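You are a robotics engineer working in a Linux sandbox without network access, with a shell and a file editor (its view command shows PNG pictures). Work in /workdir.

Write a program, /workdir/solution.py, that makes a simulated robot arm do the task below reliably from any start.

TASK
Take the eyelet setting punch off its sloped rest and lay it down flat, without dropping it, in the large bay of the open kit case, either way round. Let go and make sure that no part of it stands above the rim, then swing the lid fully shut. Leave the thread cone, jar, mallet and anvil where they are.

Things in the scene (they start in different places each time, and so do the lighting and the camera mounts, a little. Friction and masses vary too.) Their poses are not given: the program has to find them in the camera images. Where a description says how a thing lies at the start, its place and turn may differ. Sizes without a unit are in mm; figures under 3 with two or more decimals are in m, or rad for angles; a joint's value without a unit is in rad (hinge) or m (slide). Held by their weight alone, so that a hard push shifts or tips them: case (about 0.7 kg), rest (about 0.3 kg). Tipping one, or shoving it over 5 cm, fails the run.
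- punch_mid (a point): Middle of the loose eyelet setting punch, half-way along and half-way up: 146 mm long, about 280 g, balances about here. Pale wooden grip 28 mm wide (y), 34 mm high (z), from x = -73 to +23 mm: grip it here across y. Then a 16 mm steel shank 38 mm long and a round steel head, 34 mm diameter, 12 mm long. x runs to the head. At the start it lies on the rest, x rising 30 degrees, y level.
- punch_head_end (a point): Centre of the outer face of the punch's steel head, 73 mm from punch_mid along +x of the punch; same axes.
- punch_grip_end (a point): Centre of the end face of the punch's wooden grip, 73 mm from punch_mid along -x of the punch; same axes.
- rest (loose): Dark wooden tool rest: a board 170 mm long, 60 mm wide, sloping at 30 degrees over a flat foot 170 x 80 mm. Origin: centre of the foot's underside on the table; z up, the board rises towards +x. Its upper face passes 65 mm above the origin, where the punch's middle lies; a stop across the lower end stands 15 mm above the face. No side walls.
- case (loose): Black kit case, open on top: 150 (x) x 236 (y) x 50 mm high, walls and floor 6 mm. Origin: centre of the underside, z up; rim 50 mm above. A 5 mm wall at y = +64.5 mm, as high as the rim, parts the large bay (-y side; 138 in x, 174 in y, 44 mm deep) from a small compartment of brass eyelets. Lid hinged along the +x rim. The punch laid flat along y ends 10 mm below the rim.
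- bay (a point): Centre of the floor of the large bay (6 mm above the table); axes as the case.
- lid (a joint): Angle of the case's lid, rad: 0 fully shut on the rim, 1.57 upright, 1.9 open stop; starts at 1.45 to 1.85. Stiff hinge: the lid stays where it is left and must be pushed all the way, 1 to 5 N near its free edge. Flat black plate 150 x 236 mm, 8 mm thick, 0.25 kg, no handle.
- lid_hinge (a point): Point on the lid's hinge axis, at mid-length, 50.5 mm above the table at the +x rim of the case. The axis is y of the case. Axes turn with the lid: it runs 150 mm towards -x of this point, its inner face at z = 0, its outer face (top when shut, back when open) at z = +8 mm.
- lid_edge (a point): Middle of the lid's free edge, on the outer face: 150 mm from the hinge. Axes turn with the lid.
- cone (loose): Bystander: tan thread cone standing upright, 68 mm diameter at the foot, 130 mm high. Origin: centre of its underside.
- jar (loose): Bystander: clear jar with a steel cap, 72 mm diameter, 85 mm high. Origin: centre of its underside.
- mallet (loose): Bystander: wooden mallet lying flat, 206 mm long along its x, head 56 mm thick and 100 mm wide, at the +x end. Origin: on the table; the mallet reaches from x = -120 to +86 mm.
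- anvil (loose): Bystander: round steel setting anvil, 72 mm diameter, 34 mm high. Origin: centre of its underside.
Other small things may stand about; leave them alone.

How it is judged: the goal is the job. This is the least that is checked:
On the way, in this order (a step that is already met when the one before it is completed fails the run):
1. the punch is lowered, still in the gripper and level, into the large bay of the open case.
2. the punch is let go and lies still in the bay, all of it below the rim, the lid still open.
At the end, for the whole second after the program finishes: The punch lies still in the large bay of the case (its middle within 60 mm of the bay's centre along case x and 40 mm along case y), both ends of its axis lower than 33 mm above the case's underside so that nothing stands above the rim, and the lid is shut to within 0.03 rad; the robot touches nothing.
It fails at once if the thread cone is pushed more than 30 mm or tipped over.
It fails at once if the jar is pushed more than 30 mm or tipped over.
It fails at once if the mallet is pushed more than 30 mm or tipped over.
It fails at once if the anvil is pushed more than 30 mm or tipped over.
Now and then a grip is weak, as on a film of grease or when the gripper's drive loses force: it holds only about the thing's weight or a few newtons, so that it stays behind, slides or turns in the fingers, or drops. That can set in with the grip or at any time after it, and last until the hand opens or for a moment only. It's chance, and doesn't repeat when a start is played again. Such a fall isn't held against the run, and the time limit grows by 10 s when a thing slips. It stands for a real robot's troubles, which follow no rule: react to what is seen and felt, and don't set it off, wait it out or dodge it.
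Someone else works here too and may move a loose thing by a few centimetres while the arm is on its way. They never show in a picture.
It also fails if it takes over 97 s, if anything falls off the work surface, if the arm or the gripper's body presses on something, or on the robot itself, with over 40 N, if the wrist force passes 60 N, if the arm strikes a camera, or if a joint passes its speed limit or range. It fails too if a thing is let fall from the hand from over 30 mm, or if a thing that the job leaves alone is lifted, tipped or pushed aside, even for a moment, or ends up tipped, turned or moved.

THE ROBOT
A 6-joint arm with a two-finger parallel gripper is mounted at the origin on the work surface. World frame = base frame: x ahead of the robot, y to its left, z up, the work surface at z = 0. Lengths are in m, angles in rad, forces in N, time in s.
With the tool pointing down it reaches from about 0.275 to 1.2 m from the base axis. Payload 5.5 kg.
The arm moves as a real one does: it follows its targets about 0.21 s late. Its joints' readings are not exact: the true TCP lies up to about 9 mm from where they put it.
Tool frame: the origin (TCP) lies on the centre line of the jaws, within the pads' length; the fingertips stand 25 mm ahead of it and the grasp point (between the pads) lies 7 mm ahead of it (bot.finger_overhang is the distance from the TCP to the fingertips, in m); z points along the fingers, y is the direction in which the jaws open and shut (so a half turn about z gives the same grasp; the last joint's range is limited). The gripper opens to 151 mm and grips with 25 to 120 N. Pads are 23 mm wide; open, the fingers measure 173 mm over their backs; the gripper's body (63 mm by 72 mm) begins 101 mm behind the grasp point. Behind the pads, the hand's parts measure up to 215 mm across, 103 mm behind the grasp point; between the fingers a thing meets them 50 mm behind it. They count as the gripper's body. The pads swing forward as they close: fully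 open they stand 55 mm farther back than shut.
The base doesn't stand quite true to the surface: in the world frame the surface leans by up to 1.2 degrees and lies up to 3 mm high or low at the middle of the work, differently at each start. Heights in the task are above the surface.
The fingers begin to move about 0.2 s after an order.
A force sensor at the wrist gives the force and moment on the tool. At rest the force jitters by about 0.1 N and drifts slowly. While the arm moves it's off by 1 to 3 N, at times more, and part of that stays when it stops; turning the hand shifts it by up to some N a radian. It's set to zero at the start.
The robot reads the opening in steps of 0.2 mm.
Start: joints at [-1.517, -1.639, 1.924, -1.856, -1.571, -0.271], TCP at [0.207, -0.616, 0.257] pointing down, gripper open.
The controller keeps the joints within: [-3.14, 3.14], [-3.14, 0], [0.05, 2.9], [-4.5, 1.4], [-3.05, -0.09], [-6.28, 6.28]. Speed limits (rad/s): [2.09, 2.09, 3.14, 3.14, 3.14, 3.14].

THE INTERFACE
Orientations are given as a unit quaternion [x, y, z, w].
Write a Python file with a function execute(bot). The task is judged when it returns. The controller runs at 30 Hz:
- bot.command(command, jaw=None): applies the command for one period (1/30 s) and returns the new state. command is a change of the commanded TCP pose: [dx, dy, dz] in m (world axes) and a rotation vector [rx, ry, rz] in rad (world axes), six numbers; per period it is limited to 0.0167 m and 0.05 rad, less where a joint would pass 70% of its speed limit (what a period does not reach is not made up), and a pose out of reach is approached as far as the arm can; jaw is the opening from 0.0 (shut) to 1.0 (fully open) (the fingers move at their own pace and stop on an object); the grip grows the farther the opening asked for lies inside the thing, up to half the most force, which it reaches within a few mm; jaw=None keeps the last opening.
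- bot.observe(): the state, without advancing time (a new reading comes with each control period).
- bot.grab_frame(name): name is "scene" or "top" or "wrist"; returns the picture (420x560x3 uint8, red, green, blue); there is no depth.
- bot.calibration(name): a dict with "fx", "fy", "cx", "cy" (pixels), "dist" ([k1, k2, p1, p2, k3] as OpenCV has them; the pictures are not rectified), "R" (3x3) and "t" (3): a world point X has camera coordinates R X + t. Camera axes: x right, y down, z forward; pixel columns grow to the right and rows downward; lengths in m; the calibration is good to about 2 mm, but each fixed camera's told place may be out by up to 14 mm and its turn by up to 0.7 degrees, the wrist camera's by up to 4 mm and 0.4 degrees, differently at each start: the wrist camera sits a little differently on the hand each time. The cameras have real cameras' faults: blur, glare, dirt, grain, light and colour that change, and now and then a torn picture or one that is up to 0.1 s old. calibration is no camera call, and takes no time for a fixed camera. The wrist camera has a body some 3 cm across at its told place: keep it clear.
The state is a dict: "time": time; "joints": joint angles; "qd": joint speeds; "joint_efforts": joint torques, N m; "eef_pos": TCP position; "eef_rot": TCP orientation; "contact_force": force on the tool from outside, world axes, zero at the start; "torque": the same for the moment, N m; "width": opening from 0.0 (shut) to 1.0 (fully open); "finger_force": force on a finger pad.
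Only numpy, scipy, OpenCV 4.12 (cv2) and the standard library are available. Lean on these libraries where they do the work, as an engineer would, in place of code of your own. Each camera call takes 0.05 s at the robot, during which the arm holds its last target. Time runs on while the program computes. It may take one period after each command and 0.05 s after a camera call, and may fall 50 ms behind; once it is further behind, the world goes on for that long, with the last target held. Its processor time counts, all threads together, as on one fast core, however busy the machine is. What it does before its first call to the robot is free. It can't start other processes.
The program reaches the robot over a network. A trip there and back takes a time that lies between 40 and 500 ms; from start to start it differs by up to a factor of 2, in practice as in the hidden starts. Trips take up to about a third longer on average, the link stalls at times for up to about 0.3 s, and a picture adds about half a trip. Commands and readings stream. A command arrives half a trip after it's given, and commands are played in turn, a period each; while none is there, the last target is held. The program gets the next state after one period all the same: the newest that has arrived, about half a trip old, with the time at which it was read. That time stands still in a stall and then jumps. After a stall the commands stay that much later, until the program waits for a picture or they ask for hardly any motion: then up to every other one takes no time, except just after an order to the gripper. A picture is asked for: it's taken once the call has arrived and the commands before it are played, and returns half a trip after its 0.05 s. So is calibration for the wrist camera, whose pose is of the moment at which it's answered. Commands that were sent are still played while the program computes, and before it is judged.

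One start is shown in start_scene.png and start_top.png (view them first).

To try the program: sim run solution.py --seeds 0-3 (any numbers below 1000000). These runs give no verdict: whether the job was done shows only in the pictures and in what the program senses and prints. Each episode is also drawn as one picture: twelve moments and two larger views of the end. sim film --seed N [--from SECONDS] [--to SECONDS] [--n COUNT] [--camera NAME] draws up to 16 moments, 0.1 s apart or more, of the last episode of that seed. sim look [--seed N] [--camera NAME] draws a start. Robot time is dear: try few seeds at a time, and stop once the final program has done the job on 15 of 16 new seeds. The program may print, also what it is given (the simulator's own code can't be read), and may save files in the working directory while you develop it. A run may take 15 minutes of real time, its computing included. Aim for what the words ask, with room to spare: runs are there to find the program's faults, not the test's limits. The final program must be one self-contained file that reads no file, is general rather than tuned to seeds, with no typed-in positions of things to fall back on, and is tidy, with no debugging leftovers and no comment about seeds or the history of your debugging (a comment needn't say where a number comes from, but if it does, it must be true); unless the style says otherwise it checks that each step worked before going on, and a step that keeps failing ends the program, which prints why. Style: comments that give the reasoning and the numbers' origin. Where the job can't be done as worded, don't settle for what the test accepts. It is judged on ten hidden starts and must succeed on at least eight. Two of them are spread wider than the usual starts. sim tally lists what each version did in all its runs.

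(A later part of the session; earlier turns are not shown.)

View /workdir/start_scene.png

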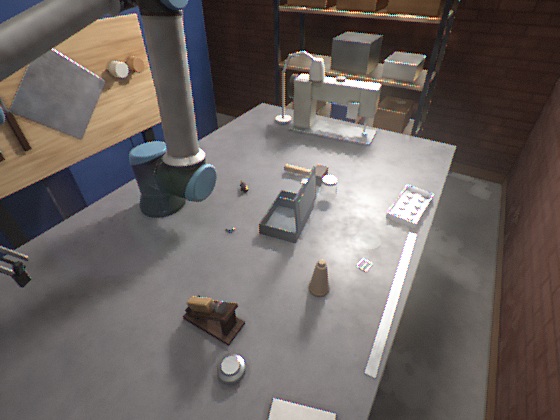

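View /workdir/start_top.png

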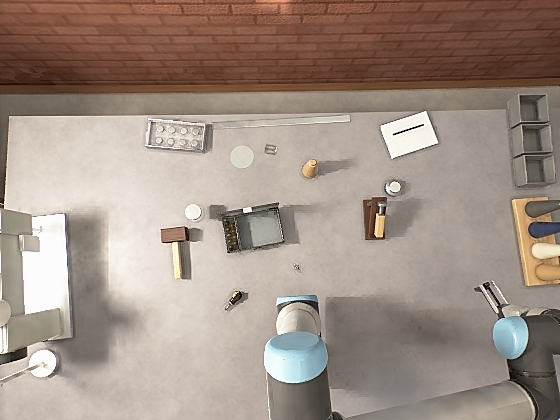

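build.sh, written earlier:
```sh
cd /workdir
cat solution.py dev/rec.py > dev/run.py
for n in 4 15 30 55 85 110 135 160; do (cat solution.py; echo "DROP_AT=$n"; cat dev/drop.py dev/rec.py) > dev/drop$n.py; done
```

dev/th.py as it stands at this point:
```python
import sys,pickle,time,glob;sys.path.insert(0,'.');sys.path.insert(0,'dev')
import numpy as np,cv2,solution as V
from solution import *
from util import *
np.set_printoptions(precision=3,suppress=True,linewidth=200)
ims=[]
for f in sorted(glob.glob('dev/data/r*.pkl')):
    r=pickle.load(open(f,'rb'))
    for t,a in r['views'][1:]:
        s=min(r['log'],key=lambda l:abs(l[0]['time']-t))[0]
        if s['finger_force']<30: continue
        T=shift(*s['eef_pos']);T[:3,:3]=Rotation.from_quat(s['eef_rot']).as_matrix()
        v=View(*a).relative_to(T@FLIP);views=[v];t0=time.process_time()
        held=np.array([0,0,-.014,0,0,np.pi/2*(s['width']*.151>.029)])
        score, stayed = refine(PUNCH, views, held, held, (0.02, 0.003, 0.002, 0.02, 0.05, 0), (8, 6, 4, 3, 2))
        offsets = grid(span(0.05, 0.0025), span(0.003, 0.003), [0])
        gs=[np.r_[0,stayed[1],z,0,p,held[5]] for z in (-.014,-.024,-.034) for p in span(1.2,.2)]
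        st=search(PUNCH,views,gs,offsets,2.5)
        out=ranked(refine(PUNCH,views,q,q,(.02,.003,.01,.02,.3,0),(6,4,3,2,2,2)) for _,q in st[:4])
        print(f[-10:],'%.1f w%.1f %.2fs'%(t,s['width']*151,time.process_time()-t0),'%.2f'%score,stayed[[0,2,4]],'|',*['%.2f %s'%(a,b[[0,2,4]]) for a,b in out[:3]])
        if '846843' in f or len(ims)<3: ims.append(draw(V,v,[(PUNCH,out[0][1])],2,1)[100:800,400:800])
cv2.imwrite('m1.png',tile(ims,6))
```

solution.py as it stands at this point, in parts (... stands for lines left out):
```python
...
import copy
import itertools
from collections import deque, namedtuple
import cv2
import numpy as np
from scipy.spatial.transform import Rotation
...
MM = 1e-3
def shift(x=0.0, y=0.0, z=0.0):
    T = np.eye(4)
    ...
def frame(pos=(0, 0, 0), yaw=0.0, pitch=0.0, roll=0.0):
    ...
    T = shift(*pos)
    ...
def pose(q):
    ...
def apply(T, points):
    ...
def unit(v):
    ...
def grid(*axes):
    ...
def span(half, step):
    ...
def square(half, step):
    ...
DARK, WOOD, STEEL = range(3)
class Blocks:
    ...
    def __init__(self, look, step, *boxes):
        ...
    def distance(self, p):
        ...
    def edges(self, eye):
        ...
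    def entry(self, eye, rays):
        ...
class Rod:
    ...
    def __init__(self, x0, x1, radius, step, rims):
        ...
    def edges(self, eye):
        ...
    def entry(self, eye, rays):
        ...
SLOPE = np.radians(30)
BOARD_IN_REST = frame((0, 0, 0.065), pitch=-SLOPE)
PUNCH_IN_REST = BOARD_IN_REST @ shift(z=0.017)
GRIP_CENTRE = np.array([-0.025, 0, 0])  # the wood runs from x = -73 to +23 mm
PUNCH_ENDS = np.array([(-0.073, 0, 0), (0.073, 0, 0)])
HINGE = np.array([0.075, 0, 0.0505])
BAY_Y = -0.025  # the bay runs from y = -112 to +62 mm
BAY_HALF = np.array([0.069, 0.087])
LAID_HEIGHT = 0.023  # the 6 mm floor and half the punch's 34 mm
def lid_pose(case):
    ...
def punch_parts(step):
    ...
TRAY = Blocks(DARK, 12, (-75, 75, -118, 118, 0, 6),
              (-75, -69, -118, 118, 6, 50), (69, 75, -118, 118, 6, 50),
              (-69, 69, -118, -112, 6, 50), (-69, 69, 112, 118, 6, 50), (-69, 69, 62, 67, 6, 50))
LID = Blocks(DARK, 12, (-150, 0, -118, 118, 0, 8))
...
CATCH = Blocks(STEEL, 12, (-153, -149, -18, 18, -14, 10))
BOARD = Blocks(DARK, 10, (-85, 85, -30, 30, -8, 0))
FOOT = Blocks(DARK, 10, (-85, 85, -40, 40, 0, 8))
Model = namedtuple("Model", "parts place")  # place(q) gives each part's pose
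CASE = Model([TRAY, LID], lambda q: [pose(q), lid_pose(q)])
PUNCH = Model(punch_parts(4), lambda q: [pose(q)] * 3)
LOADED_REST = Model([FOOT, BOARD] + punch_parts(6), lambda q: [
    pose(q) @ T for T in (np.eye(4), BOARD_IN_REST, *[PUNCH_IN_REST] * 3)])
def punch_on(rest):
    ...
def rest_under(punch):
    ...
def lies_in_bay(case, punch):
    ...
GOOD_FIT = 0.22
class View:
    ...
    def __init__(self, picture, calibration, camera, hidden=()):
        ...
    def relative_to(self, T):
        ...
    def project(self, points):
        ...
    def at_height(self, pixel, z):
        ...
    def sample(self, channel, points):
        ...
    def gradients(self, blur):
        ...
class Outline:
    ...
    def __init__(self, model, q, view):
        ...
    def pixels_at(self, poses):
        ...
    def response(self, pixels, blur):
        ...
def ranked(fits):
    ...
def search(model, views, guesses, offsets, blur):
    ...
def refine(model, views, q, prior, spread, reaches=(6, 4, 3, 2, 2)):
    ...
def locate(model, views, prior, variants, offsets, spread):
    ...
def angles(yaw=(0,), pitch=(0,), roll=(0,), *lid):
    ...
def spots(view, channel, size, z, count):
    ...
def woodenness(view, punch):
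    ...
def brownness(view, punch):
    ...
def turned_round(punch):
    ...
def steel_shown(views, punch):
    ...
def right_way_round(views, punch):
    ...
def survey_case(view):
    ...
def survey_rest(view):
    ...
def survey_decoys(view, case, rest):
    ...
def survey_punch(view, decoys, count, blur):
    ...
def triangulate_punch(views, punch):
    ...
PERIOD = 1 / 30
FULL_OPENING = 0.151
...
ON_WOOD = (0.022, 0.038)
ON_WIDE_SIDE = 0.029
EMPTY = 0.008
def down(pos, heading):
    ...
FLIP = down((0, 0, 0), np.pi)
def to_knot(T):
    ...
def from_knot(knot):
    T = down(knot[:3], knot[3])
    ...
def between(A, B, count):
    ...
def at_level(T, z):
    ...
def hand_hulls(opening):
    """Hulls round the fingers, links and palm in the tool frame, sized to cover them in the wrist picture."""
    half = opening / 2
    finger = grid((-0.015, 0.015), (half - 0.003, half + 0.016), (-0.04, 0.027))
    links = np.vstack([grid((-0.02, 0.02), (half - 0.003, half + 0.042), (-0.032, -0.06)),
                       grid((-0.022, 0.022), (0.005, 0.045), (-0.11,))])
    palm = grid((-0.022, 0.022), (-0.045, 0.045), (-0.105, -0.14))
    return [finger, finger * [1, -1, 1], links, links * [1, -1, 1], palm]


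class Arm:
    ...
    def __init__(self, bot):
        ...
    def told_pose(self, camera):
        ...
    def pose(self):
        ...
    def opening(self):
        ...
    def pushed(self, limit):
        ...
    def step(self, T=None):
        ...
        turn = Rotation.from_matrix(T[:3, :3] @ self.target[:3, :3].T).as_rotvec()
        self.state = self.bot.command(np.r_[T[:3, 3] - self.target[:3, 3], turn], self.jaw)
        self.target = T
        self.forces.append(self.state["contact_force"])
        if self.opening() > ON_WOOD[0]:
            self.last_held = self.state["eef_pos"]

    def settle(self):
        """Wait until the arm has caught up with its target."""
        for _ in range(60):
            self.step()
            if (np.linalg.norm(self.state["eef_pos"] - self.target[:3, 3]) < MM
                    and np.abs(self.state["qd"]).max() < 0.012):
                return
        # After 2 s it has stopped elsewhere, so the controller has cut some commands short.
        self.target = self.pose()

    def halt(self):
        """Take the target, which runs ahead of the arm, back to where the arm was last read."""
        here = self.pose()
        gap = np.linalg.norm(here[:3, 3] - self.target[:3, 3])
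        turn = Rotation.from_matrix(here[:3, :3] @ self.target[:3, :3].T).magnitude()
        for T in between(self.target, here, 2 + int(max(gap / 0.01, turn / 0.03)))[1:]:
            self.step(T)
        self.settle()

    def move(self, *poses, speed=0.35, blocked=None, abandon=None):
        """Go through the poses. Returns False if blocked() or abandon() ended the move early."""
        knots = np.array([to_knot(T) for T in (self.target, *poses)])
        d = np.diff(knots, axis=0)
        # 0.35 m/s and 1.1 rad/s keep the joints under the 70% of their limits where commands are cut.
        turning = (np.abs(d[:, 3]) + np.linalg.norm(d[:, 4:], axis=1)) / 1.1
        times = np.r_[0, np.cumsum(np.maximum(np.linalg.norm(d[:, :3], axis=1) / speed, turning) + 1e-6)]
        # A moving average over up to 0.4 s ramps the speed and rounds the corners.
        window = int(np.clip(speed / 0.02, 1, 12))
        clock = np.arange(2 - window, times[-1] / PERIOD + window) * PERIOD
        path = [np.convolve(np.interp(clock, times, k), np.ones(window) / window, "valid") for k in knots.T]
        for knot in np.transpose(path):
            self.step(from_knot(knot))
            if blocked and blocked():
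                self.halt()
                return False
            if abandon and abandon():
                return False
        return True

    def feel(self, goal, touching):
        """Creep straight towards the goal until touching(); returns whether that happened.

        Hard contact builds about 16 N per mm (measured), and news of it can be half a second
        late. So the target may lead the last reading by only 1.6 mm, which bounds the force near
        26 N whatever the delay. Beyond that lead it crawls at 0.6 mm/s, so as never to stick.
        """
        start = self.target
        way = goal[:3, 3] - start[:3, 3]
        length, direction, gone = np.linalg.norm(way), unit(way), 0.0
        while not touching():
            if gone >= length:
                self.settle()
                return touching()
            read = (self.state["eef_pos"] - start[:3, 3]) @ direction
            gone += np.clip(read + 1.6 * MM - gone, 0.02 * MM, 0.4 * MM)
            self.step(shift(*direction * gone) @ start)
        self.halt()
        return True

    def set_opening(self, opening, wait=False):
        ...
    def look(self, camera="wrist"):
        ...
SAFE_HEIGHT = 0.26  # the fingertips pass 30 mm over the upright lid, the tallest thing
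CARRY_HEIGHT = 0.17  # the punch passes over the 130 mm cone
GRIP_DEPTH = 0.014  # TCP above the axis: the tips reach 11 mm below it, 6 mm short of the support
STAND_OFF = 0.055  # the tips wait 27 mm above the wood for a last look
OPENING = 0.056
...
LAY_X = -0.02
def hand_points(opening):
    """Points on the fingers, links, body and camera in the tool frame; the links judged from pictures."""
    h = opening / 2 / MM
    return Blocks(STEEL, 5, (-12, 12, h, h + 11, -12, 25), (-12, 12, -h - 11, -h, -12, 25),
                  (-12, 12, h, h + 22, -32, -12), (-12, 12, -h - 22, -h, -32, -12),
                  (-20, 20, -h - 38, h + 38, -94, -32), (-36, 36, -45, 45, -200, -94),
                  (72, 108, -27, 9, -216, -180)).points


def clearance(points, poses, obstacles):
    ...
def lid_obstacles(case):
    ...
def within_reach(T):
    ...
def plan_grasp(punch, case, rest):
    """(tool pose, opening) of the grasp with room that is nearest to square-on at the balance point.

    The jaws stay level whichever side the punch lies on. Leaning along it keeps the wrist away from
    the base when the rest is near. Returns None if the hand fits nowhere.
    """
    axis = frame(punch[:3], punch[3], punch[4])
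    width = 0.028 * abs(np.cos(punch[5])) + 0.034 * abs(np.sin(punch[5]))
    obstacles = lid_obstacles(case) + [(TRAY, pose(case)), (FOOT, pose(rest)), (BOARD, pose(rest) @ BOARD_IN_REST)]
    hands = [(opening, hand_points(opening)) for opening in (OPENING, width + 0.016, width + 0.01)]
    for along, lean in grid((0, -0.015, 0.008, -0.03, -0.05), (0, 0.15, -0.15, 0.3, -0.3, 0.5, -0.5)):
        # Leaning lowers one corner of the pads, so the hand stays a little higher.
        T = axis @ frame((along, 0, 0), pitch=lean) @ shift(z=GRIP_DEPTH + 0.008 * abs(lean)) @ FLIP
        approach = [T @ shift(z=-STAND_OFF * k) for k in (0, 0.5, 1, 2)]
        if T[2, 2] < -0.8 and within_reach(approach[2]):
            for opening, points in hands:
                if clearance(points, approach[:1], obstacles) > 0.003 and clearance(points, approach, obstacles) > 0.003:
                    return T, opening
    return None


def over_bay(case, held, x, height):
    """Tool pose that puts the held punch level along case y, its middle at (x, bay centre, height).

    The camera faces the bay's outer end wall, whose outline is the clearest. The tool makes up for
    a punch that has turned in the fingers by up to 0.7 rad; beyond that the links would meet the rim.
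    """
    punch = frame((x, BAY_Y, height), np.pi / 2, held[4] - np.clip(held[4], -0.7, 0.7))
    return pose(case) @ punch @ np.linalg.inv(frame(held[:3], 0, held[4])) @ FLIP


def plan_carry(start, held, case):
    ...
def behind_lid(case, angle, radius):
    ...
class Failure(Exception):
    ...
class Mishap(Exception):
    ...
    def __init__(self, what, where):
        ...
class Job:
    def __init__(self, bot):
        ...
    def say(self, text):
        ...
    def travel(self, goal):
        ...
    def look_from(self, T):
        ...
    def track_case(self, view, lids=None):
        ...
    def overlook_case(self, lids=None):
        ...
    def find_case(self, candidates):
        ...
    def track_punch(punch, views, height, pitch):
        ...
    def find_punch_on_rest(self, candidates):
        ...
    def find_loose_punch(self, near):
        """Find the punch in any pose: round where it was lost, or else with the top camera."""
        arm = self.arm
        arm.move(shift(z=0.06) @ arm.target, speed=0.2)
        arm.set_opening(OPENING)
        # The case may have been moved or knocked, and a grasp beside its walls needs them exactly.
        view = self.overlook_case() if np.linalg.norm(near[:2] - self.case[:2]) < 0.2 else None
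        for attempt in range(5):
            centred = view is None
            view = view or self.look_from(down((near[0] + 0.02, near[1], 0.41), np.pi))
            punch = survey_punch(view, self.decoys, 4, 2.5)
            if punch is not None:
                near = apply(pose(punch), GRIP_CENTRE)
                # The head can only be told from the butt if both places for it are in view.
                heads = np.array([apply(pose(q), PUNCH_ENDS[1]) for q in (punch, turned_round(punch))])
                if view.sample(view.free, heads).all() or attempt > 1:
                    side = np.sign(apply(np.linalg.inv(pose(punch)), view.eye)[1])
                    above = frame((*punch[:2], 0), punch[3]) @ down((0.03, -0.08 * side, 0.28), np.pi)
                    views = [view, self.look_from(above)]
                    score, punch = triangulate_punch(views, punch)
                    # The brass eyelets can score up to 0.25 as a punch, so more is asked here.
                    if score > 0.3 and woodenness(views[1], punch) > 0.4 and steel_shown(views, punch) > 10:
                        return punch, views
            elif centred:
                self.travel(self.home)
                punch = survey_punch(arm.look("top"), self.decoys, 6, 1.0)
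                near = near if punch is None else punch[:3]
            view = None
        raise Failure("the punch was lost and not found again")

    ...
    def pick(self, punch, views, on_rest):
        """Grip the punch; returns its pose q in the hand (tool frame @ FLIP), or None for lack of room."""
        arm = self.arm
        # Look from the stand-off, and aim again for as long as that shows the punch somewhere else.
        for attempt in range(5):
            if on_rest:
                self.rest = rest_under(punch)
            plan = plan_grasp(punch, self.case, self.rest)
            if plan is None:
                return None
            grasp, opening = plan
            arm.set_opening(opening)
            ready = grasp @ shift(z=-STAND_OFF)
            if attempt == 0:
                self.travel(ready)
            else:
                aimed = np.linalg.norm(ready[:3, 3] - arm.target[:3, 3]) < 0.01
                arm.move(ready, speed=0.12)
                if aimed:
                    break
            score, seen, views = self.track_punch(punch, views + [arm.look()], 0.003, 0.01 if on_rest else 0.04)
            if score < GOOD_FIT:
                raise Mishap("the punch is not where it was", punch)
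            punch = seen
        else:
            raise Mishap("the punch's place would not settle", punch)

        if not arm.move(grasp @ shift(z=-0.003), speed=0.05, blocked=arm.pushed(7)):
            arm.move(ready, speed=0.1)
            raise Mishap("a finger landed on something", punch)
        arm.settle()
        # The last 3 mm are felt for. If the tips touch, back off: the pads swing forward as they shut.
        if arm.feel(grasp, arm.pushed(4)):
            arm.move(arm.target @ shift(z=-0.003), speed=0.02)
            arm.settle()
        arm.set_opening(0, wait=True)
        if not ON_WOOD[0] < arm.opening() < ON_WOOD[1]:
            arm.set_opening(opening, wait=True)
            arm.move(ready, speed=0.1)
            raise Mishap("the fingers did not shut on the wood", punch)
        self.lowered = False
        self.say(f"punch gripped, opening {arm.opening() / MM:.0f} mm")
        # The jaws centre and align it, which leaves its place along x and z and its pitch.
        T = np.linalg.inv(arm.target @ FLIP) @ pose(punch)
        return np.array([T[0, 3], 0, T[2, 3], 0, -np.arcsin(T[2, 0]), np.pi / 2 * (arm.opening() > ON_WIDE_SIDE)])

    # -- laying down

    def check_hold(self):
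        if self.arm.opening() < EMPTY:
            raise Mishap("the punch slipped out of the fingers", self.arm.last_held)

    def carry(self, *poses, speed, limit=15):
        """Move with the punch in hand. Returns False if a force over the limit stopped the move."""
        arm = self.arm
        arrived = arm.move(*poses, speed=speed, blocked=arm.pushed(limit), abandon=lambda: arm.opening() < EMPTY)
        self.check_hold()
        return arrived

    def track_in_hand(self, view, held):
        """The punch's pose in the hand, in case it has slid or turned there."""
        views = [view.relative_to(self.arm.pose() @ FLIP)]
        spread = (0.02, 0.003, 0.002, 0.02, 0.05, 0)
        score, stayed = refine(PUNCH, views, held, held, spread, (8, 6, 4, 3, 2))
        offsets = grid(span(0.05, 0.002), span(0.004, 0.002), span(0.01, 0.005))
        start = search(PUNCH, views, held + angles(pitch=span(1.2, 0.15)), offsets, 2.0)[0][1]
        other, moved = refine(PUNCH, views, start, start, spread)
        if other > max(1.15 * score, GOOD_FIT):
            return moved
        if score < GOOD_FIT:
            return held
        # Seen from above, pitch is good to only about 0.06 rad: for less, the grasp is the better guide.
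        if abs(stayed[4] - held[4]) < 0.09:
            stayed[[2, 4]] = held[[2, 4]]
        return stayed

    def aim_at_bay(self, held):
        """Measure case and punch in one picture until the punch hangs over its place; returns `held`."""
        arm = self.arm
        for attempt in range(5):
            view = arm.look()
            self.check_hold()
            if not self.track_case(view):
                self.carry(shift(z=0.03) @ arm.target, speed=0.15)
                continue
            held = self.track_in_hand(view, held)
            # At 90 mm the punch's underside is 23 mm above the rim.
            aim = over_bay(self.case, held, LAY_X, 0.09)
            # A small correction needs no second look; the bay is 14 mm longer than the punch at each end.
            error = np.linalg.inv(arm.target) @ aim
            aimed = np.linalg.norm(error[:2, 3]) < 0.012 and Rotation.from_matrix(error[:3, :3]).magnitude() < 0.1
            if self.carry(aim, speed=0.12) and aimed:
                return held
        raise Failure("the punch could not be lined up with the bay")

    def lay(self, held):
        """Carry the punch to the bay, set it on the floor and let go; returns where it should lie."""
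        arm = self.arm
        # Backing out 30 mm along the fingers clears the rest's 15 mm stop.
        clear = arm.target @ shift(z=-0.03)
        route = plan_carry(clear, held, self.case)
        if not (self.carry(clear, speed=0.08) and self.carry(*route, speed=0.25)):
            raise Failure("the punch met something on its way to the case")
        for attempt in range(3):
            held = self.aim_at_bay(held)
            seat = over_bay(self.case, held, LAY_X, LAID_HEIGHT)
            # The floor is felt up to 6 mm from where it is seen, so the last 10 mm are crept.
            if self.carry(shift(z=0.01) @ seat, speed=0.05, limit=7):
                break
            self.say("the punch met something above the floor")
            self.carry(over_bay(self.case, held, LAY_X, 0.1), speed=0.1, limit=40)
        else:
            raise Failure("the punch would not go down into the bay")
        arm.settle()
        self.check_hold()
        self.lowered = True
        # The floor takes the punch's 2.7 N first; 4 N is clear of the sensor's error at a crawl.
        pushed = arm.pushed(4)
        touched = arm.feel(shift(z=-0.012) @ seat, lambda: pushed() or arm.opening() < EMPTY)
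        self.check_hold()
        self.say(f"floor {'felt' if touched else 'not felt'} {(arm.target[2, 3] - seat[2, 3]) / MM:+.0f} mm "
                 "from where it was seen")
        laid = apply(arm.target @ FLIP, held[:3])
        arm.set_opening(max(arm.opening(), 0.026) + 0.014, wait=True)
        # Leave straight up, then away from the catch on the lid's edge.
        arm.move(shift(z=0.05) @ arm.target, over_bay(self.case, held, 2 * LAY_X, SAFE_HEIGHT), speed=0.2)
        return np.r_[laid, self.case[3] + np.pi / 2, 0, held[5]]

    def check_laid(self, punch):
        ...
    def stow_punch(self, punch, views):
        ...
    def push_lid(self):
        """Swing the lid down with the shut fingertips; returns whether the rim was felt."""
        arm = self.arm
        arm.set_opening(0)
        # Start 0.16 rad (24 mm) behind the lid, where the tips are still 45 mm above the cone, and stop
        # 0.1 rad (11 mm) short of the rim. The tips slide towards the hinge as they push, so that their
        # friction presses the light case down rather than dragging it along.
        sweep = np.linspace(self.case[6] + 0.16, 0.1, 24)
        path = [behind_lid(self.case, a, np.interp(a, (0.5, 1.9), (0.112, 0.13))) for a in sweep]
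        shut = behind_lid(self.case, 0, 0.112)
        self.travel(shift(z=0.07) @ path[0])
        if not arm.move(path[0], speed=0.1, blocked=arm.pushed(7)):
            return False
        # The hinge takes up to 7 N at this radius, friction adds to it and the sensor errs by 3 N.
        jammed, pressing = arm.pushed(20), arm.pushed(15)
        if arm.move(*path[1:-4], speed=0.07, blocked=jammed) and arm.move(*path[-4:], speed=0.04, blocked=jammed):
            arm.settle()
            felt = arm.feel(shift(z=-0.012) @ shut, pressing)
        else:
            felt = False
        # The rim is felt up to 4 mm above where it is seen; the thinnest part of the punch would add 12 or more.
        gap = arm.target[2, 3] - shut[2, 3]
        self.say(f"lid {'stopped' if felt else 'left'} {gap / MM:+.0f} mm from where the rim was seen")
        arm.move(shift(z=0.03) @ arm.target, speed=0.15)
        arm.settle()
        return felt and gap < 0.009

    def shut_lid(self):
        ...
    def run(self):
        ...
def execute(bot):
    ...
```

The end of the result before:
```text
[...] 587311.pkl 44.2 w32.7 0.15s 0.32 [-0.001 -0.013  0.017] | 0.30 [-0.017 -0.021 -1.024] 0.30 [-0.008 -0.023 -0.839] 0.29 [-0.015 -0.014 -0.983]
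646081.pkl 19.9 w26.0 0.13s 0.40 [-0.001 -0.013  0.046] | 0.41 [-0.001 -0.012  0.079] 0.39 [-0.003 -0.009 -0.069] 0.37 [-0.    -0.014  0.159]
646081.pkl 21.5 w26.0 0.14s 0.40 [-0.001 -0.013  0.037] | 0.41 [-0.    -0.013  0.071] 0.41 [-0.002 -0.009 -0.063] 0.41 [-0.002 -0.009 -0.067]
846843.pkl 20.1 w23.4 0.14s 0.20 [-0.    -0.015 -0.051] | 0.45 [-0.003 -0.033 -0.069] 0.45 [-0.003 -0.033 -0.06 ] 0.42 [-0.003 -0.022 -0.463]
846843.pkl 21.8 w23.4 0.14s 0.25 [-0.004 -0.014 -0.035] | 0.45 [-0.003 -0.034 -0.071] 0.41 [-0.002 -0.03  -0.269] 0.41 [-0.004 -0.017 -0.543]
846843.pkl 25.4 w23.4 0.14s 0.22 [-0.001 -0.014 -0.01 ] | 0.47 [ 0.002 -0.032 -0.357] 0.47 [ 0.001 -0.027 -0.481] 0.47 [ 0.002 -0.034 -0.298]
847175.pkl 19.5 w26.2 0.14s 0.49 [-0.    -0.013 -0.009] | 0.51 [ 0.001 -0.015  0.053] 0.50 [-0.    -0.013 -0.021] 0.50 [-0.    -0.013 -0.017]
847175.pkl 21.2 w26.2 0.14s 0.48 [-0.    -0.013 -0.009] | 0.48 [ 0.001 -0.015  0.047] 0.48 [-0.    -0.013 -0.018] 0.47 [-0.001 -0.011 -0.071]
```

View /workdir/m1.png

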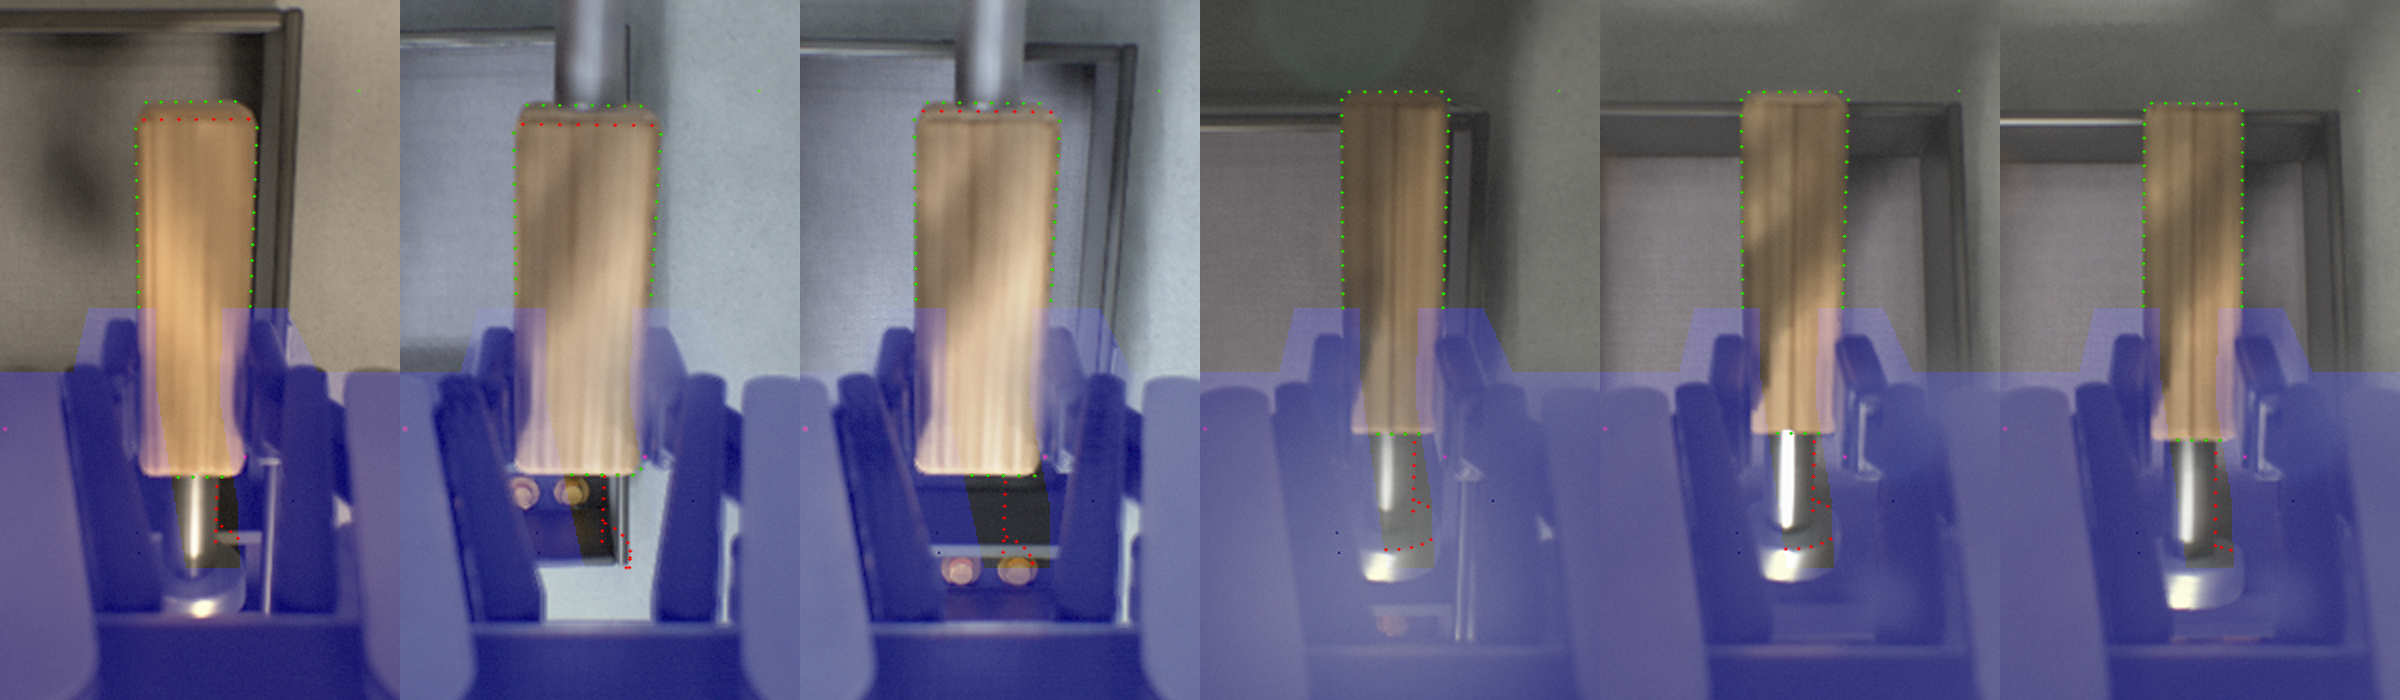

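```bash
cd /workdir; python3 - <<'E'
s=open('solution.py').read()
def rep(a,b):
    global s
    assert s.count(a)==1,a
    s=s.replace(a,b)
def cut(a,b,new):
    global s
    i=s.index(a);j=s.index(b,i);s=s[:i]+new+s[j:]
cut("    finger = grid((-0.015","    return [finger","""    finger = np.vstack([grid((-0.014, 0.014), (half, half + 0.015), (0.027, -0.012)),
                        grid((-0.014, 0.014), (half + 0.002, half + 0.02), (-0.04,))])
    links = np.vstack([grid((-0.02, 0.02), (half + 0.003, half + 0.042), (-0.032, -0.05)),
                       grid((-0.02, 0.02), (0.007, 0.045), (-0.11,))])
    palm = grid((-0.02, 0.02), (-0.045, 0.045), (-0.108, -0.14))
""")
rep('''    def settle(self):
        """Wait until the arm has caught up with its target."""
        for _ in range(60):
            self.step()
            if (np.linalg.norm(self.state["eef_pos"] - self.target[:3, 3]) < MM
                    and np.abs(self.state["qd"]).max() < 0.012):
                return
        # After 2 s it has stopped elsewhere, so the controller has cut some commands short.
        self.target = self.pose()
''','''    def settle(self, blocked=None):
        """Wait until the arm has caught up with its target. Returns False if it was blocked()."""
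        for _ in range(60):
            self.step()
            if blocked and blocked():
                self.halt()
                return False
            if (np.linalg.norm(self.state["eef_pos"] - self.target[:3, 3]) < MM
                    and np.abs(self.state["qd"]).max() < 0.012):
                return True
        # After 2 s it has stopped elsewhere, so the controller has cut some commands short.
        self.target = self.pose()
        return True
''')
rep('''    def move(self, *poses, speed=0.35, blocked=None, abandon=None):
        """Go through the poses. Returns False if blocked() or abandon() ended the move early."""''','''    def move(self, *poses, speed=0.35, blocked=None, abandon=None, settle=False):
        """Go through the poses. Returns False if blocked() or abandon() ended the move early."""''')
rep('''                return False
        return True

    def feel''','''                return False
        return self.settle(blocked) if settle else True

    def feel''')
rep('''                self.settle()
                return touching()''','''                return not self.settle(touching)''')
# grasp planning: nothing but the punch between the jaws
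rep('''    """Points on the fingers, links, body and camera in the tool frame; the links judged from pictures."""
    h = opening / 2 / MM
    return Blocks(STEEL, 5, (-12, 12, h, h + 11, -12, 25), (-12, 12, -h - 11, -h, -12, 25),
                  (-12, 12, h, h + 22, -32, -12), (-12, 12, -h - 22, -h, -32, -12),
''','''    """Points round the fingers, links, body and camera in the tool frame; the links judged from pictures.

    The gap between the fingers counts as solid, or they might shut on a wall together with the punch.
    """
    h = opening / 2 / MM
    return Blocks(STEEL, 5, (-12, 12, -h - 11, h + 11, -12, 25), (-12, 12, -h - 22, h + 22, -32, -12),
''')
rep('''                if clearance(points, approach[:1], obstacles) > 0.003 and clearance(points, approach, obstacles) > 0.003:
''','''                if all(clearance(points, [A], obstacles) > 0.003 for A in approach):
''')
rep('''def over_bay(''','''def second_viewpoint(punch, first_eye, case, mount):
    """A tool pose, already turned for the grasp, whose camera sees past the lid from well beside the first."""
    def merit(T):
        eye = (T @ mount)[:3, 3]
        in_lid = np.linalg.inv(lid_pose(case))
        sides = apply(in_lid @ frame(punch[:3], punch[3]), grid((-0.07, 0, 0.07), (-0.03, 0.03), [0]))
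        hidden = (LID.entry(apply(in_lid, eye), sides - apply(in_lid, eye)) < 1).mean()
        baseline = abs(apply(frame(yaw=-punch[3]), eye - first_eye)[1])
        return min(baseline, 0.09) - hidden  # 90 mm is enough; then the most upright view wins
    level = frame((*punch[:2], 0), punch[3])
    return max((level @ down((0.03, y, 0.28), np.pi) for y in (0.03, -0.03, 0.08, -0.08, 0.13, -0.13)), key=merit)


def over_bay(''')
cut("                    side = np.sign(apply(np.linalg.inv(pose(punch)), view.eye)","                    score, punch = triang","""                    views = [view, self.look_from(second_viewpoint(punch, view.eye, self.case, arm.mount))]
""")
rep('''speed=0.05, blocked=arm.pushed(7)):
            arm.move(ready, speed=0.1)
            raise Mishap("a finger landed on something", punch)
        arm.settle()
''','''speed=0.05, blocked=arm.pushed(7), settle=True):
            arm.move(ready, speed=0.1)
            raise Mishap("a finger landed on something", punch)
''')
rep('''    def carry(self, *poses, speed, limit=15):''','''    def carry(self, *poses, speed, limit=15, settle=False):''')
rep('''blocked=arm.pushed(limit), abandon=lambda: arm.opening() < EMPTY)''','''blocked=arm.pushed(limit),
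                           abandon=lambda: arm.opening() < EMPTY, settle=settle)''')
cut("        spread = (0.02, 0.003, 0.002, 0.02, 0.05, 0)","    def aim_at_bay",'''        score, stayed = refine(PUNCH, views, held, held, (0.02, 0.003, 0.002, 0.02, 0.05, 0), (8, 6, 4, 3, 2))
        # The fingers still hold it when it has sunk by 20 mm.
        guesses = grid([0], stayed[1:2], -GRIP_DEPTH - np.array([0, 0.01, 0.02]), [0], span(1.2, 0.2), held[5:])
        starts = search(PUNCH, views, guesses, grid(span(0.05, 0.0025), span(0.003, 0.003), [0]), 2.5)
        fits = [refine(PUNCH, views, q, q, (0.02, 0.003, 0.01, 0.02, 0.3, 0)) for _, q in starts[:4]]
        # Seen from above pitch shows poorly, so of fits that are about as good the least turned one wins,
        # and the grasp's own pitch and depth are kept unless the picture is clearly against them.
        other, moved = ranked((s - 0.05 * abs(q[4] - held[4]), q) for s, q in fits)[0]
        if other > max(1.12 * score, GOOD_FIT):
            return moved
        if score < GOOD_FIT:
            return held
        if abs(stayed[4] - held[4]) < 0.09:
            stayed[[2, 4]] = held[[2, 4]]
        return stayed

''')
cut("    def lay(self","        laid = apply",'''    def lower(self, gripped):
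        """Take the punch from over the case to just above the floor; returns its pose in the hand."""
        arm, held = self.arm, gripped
        for attempt in range(3):
            held = self.aim_at_bay(held)
            # Stop 30 mm up for another look: a punch that has sunk in the fingers would strike the floor.
            if self.carry(over_bay(self.case, held, LAY_X, LAID_HEIGHT + 0.03), speed=0.05, limit=7, settle=True):
                view = arm.look()
                self.check_hold()
                held = self.track_in_hand(view, held)
                # The floor is felt up to 6 mm from where it is seen. After a slip the pose is less sure.
                slipped = abs(held[2] - gripped[2]) > 0.004 or abs(held[4] - gripped[4]) > 0.09
                height = LAID_HEIGHT + (0.022 if slipped else 0.01)
                if self.carry(over_bay(self.case, held, LAY_X, height), speed=0.04, limit=7, settle=True):
                    return held
            self.say("the punch met something above the floor")
            self.carry(over_bay(self.case, held, LAY_X, 0.1), speed=0.1, limit=40)
        raise Failure("the punch would not go down into the bay")

    def lay(self, gripped):
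        """Carry the punch to the bay, set it on the floor and let go; returns where it should lie."""
        arm = self.arm
        # Backing out 30 mm along the fingers clears the rest's 15 mm stop.
        clear = arm.target @ shift(z=-0.03)
        route = plan_carry(clear, gripped, self.case)
        if not (self.carry(clear, speed=0.08, limit=25) and self.carry(*route, speed=0.25, limit=20)):
            raise Failure("the punch met something on its way to the case")
        held = self.lower(gripped)
        self.lowered = True
        # The floor takes the punch's 2.7 N first; 4 N is clear of the sensor's error at a crawl.
        seat, pushed = over_bay(self.case, held, LAY_X, LAID_HEIGHT), arm.pushed(4)
        touched = arm.feel(shift(z=-0.015) @ seat, lambda: pushed() or arm.opening() < EMPTY)
        self.check_hold()
        if not touched:
            raise Failure("the bay's floor was not felt")
        self.say(f"floor felt {(arm.target[2, 3] - seat[2, 3]) / MM:+.0f} mm from where it was seen")
''')
rep('''        if arm.move(*path[1:-4], speed=0.07, blocked=jammed) and arm.move(*path[-4:], speed=0.04, blocked=jammed):
            arm.settle()
            felt = arm.feel(shift(z=-0.012) @ shut, pressing)
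        else:
            felt = False
''','''        felt = (arm.move(*path[1:-4], speed=0.07, blocked=jammed)
                and arm.move(*path[-4:], speed=0.04, blocked=jammed, settle=True)
                and arm.feel(shift(z=-0.012) @ shut, pressing))
''')
rep('''        arm.move(shift(z=0.03) @ arm.target, speed=0.15)
        arm.settle()
''','''        arm.move(shift(z=0.03) @ arm.target, speed=0.15, settle=True)
''')
rep('''            arm.move(arm.target @ shift(z=-0.003), speed=0.02)
            arm.settle()
''','''            arm.move(arm.target @ shift(z=-0.003), speed=0.02, settle=True)
''')
open('solution.py','w').write(s)
E
sed -i 's/v=View(\*a).relative_to/v=View(*a[:3],[apply(T,h) for h in hand_hulls(s["width"]*.151)]).relative_to/' dev/th.py; OMP_NUM_THREADS=1 python3 dev/th.py;  sh dev/build.sh; sim run dev/drop4.py --seeds 18;  sim run dev/drop85.py --seeds 16; sim run dev/drop160.py --seeds 19
```

```text
126786.pkl 20.5 w26.0 0.17s 0.46 [-0.001 -0.014  0.011] | 0.46 [ 0.002 -0.018  0.026] 0.46 [-0.001 -0.013  0.021] 0.46 [-0.002 -0.01  -0.06 ]
186330.pkl 37.8 w32.1 0.14s 0.35 [ 0.    -0.013  0.016] | 0.40 [ 0.002 -0.016  0.13 ] 0.37 [ 0.    -0.013 -0.072] 0.36 [ 0.003 -0.015  0.351]
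186330.pkl 39.4 w32.1 0.11s 0.42 [ 0.    -0.013  0.023] | 0.43 [ 0.001 -0.014  0.06 ] 0.42 [ 0.001 -0.015  0.074] 0.42 [ 0.    -0.012 -0.06 ]
288016.pkl 18.2 w26.0 0.15s 0.39 [-0.001 -0.013  0.008] | 0.40 [-0.001 -0.012  0.008] 0.39 [ 0.    -0.013 -0.032] 0.39 [-0.    -0.014  0.057]
288016.pkl 19.9 w26.0 0.13s 0.43 [-0.    -0.013 -0.006] | 0.44 [-0.002 -0.01  -0.062] 0.44 [-0.001 -0.012 -0.008] 0.43 [-0.002 -0.01  -0.074]
294104.pkl 21.7 w26.2 0.14s 0.44 [-0.001 -0.012  0.034] | 0.45 [-0.001 -0.01   0.034] 0.41 [-0.001 -0.012  0.109] 0.39 [-0.    -0.011 -0.068]
294104.pkl 23.5 w26.2 0.14s 0.46 [-0.001 -0.012  0.025] | 0.47 [-0.003 -0.007 -0.067] 0.47 [-0.001 -0.01  -0.002] 0.45 [-0.    -0.012  0.072]
420974.pkl 19.8 w26.2 0.16s 0.48 [-0.    -0.013 -0.011] | 0.49 [-0.001 -0.013 -0.025] 0.49 [-0.001 -0.013 -0.02 ] 0.48 [ 0.001 -0.015  0.062]
420974.pkl 21.6 w26.2 0.15s 0.50 [-0.    -0.013 -0.01 ] | 0.52 [-0.001 -0.011 -0.07 ] 0.50 [-0.    -0.013 -0.015] 0.49 [ 0.001 -0.015  0.06 ]
535068.pkl 38.2 w26.2 0.15s 0.41 [-0.003 -0.013  0.004] | 0.44 [-0.003 -0.011 -0.176] 0.42 [-0.001 -0.012 -0.362] 0.41 [-0.004 -0.012 -0.019]
587311.pkl 38.1 w32.7 0.15s 0.30 [-0.    -0.013  0.021] | 0.33 [-0.001 -0.011  0.055] 0.32 [ 0.002 -0.012 -0.386] 0.30 [-0.013 -0.034 -0.965]
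587311.pkl 39.6 w32.7 0.12s 0.30 [-0.    -0.013  0.02 ] | 0.32 [-0.001 -0.011  0.05 ] 0.30 [ 0.002 -0.013 -0.367] 0.29 [-0.013 -0.033 -0.971]
587311.pkl 41.2 w32.7 0.13s 0.30 [-0.    -0.013  0.023] | 0.33 [-0.001 -0.011  0.055] 0.30 [ 0.002 -0.013 -0.371] 0.28 [-0.013 -0.033 -0.968]
587311.pkl 42.7 w32.7 0.18s 0.33 [-0.001 -0.013  0.028] | 0.35 [-0.001 -0.011  0.055] 0.30 [ 0.002 -0.013 -0.371] 0.29 [ 0.002 -0.017 -0.153]
587311.pkl 44.2 w32.7 0.17s 0.33 [-0.    -0.013  0.036] | 0.35 [-0.001 -0.011  0.064] 0.29 [ 0.002 -0.016 -0.138] 0.28 [-0.013 -0.033 -0.971]
646081.pkl 19.9 w26.0 0.18s 0.40 [-0.001 -0.013  0.04 ] | 0.41 [-0.003 -0.009 -0.068] 0.41 [-0.001 -0.013  0.076] 0.40 [ 0.003 -0.019 -0.05 ]
646081.pkl 21.5 w26.0 0.17s 0.39 [-0.001 -0.013  0.029] | 0.42 [-0.002 -0.009 -0.063] 0.41 [-0.001 -0.013  0.061] 0.35 [ 0.004 -0.02  -0.08 ]
846843.pkl 20.1 w23.4 0.15s 0.18 [-0.    -0.015 -0.045] | 0.43 [-0.003 -0.034 -0.057] 0.43 [-0.003 -0.033 -0.055] 0.41 [-0.003 -0.022 -0.472]
846843.pkl 21.8 w23.4 0.15s 0.24 [-0.004 -0.015 -0.033] | 0.46 [-0.003 -0.034 -0.059] 0.45 [-0.003 -0.034 -0.063] 0.41 [-0.003 -0.023 -0.475]
846843.pkl 25.4 w23.4 0.15s 0.22 [-0.001 -0.014 -0.011] | 0.47 [ 0.002 -0.034 -0.299] 0.44 [ 0.002 -0.037 -0.198] 0.44 [ 0.001 -0.03  -0.393]
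847175.pkl 19.5 w26.2 0.16s 0.52 [ 0.    -0.013 -0.009] | 0.52 [-0.    -0.013 -0.025] 0.52 [-0.    -0.013 -0.019] 0.51 [ 0.002 -0.016  0.03 ]
847175.pkl 21.2 w26.2 0.16s 0.51 [ 0.    -0.013 -0.012] | 0.50 [ 0.002 -0.017  0.004] 0.50 [-0.    -0.013 -0.018] 0.50 [-0.    -0.013 -0.023]
seed 18: stopped at 38.23 s: the arm or the gripper's body pressed on something with over 40 N (gripper body on lid_c0) (38.23 s, 2.07 s of it while the program computed)
  peaks (forces smoothed over 0.04 s; joint_speed as a share of its limit): {'wrist_N': 43.83, 'joint_speed': 0.55}; upsets: ['case was moved 35 mm at 18.5 s']
  printed:
     15.7 s  punch gripped, opening 26 mm
       DROP 15.65 [ 0.569 -0.238  0.096]
     29.4 s  floor felt +8 mm from where it was seen
     34.4 s  the punch lies flat in the bay
    REC /workdir/dev/data/r846843.pkl
seed 18 drawn, picture: /workdir/pics/film_18_18.png
1 run
seed 16: ran (54.26 s, 3.32 s of it while the program computed)
  peaks (forces smoothed over 0.04 s; joint_speed as a share of its limit): {'wrist_N': 48.08, 'joint_speed': 0.49}; upsets: ['case was moved 20 mm at 18.4 s']
  printed:
     16.3 s  punch gripped, opening 26 mm
       DROP 19.0 [0.5  0.07 0.17]
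     20.5 s  the punch slipped out of the fingers
     34.1 s  punch gripped, opening 25 mm
     40.7 s  the punch met something above the floor
     46.2 s  the punch met something above the floor
     51.9 s  the punch met something above the floor
     52.7 s  stopped: the punch would not go down into the bay
    REC /workdir/dev/data/r587311.pkl
seed 16 drawn, picture: /workdir/pics/film_19_16.png
1 run
seed 19: ran (31.81 s, 1.78 s of it while the program computed)
  peaks (forces smoothed over 0.04 s; joint_speed as a share of its limit): {'wrist_N': 31.19, 'joint_speed': 0.53}
  printed:
     15.7 s  punch gripped, opening 26 mm
       DROP 21.2583 [0.461 0.289 0.076]
     23.5 s  the punch met something above the floor
     26.9 s  the punch met something above the floor
     29.9 s  the punch met something above the floor
     30.3 s  stopped: the punch would not go down into the bay
    REC /workdir/dev/data/r928144.pkl
seed 19 drawn, picture: /workdir/pics/film_20_19.png
1 run
```

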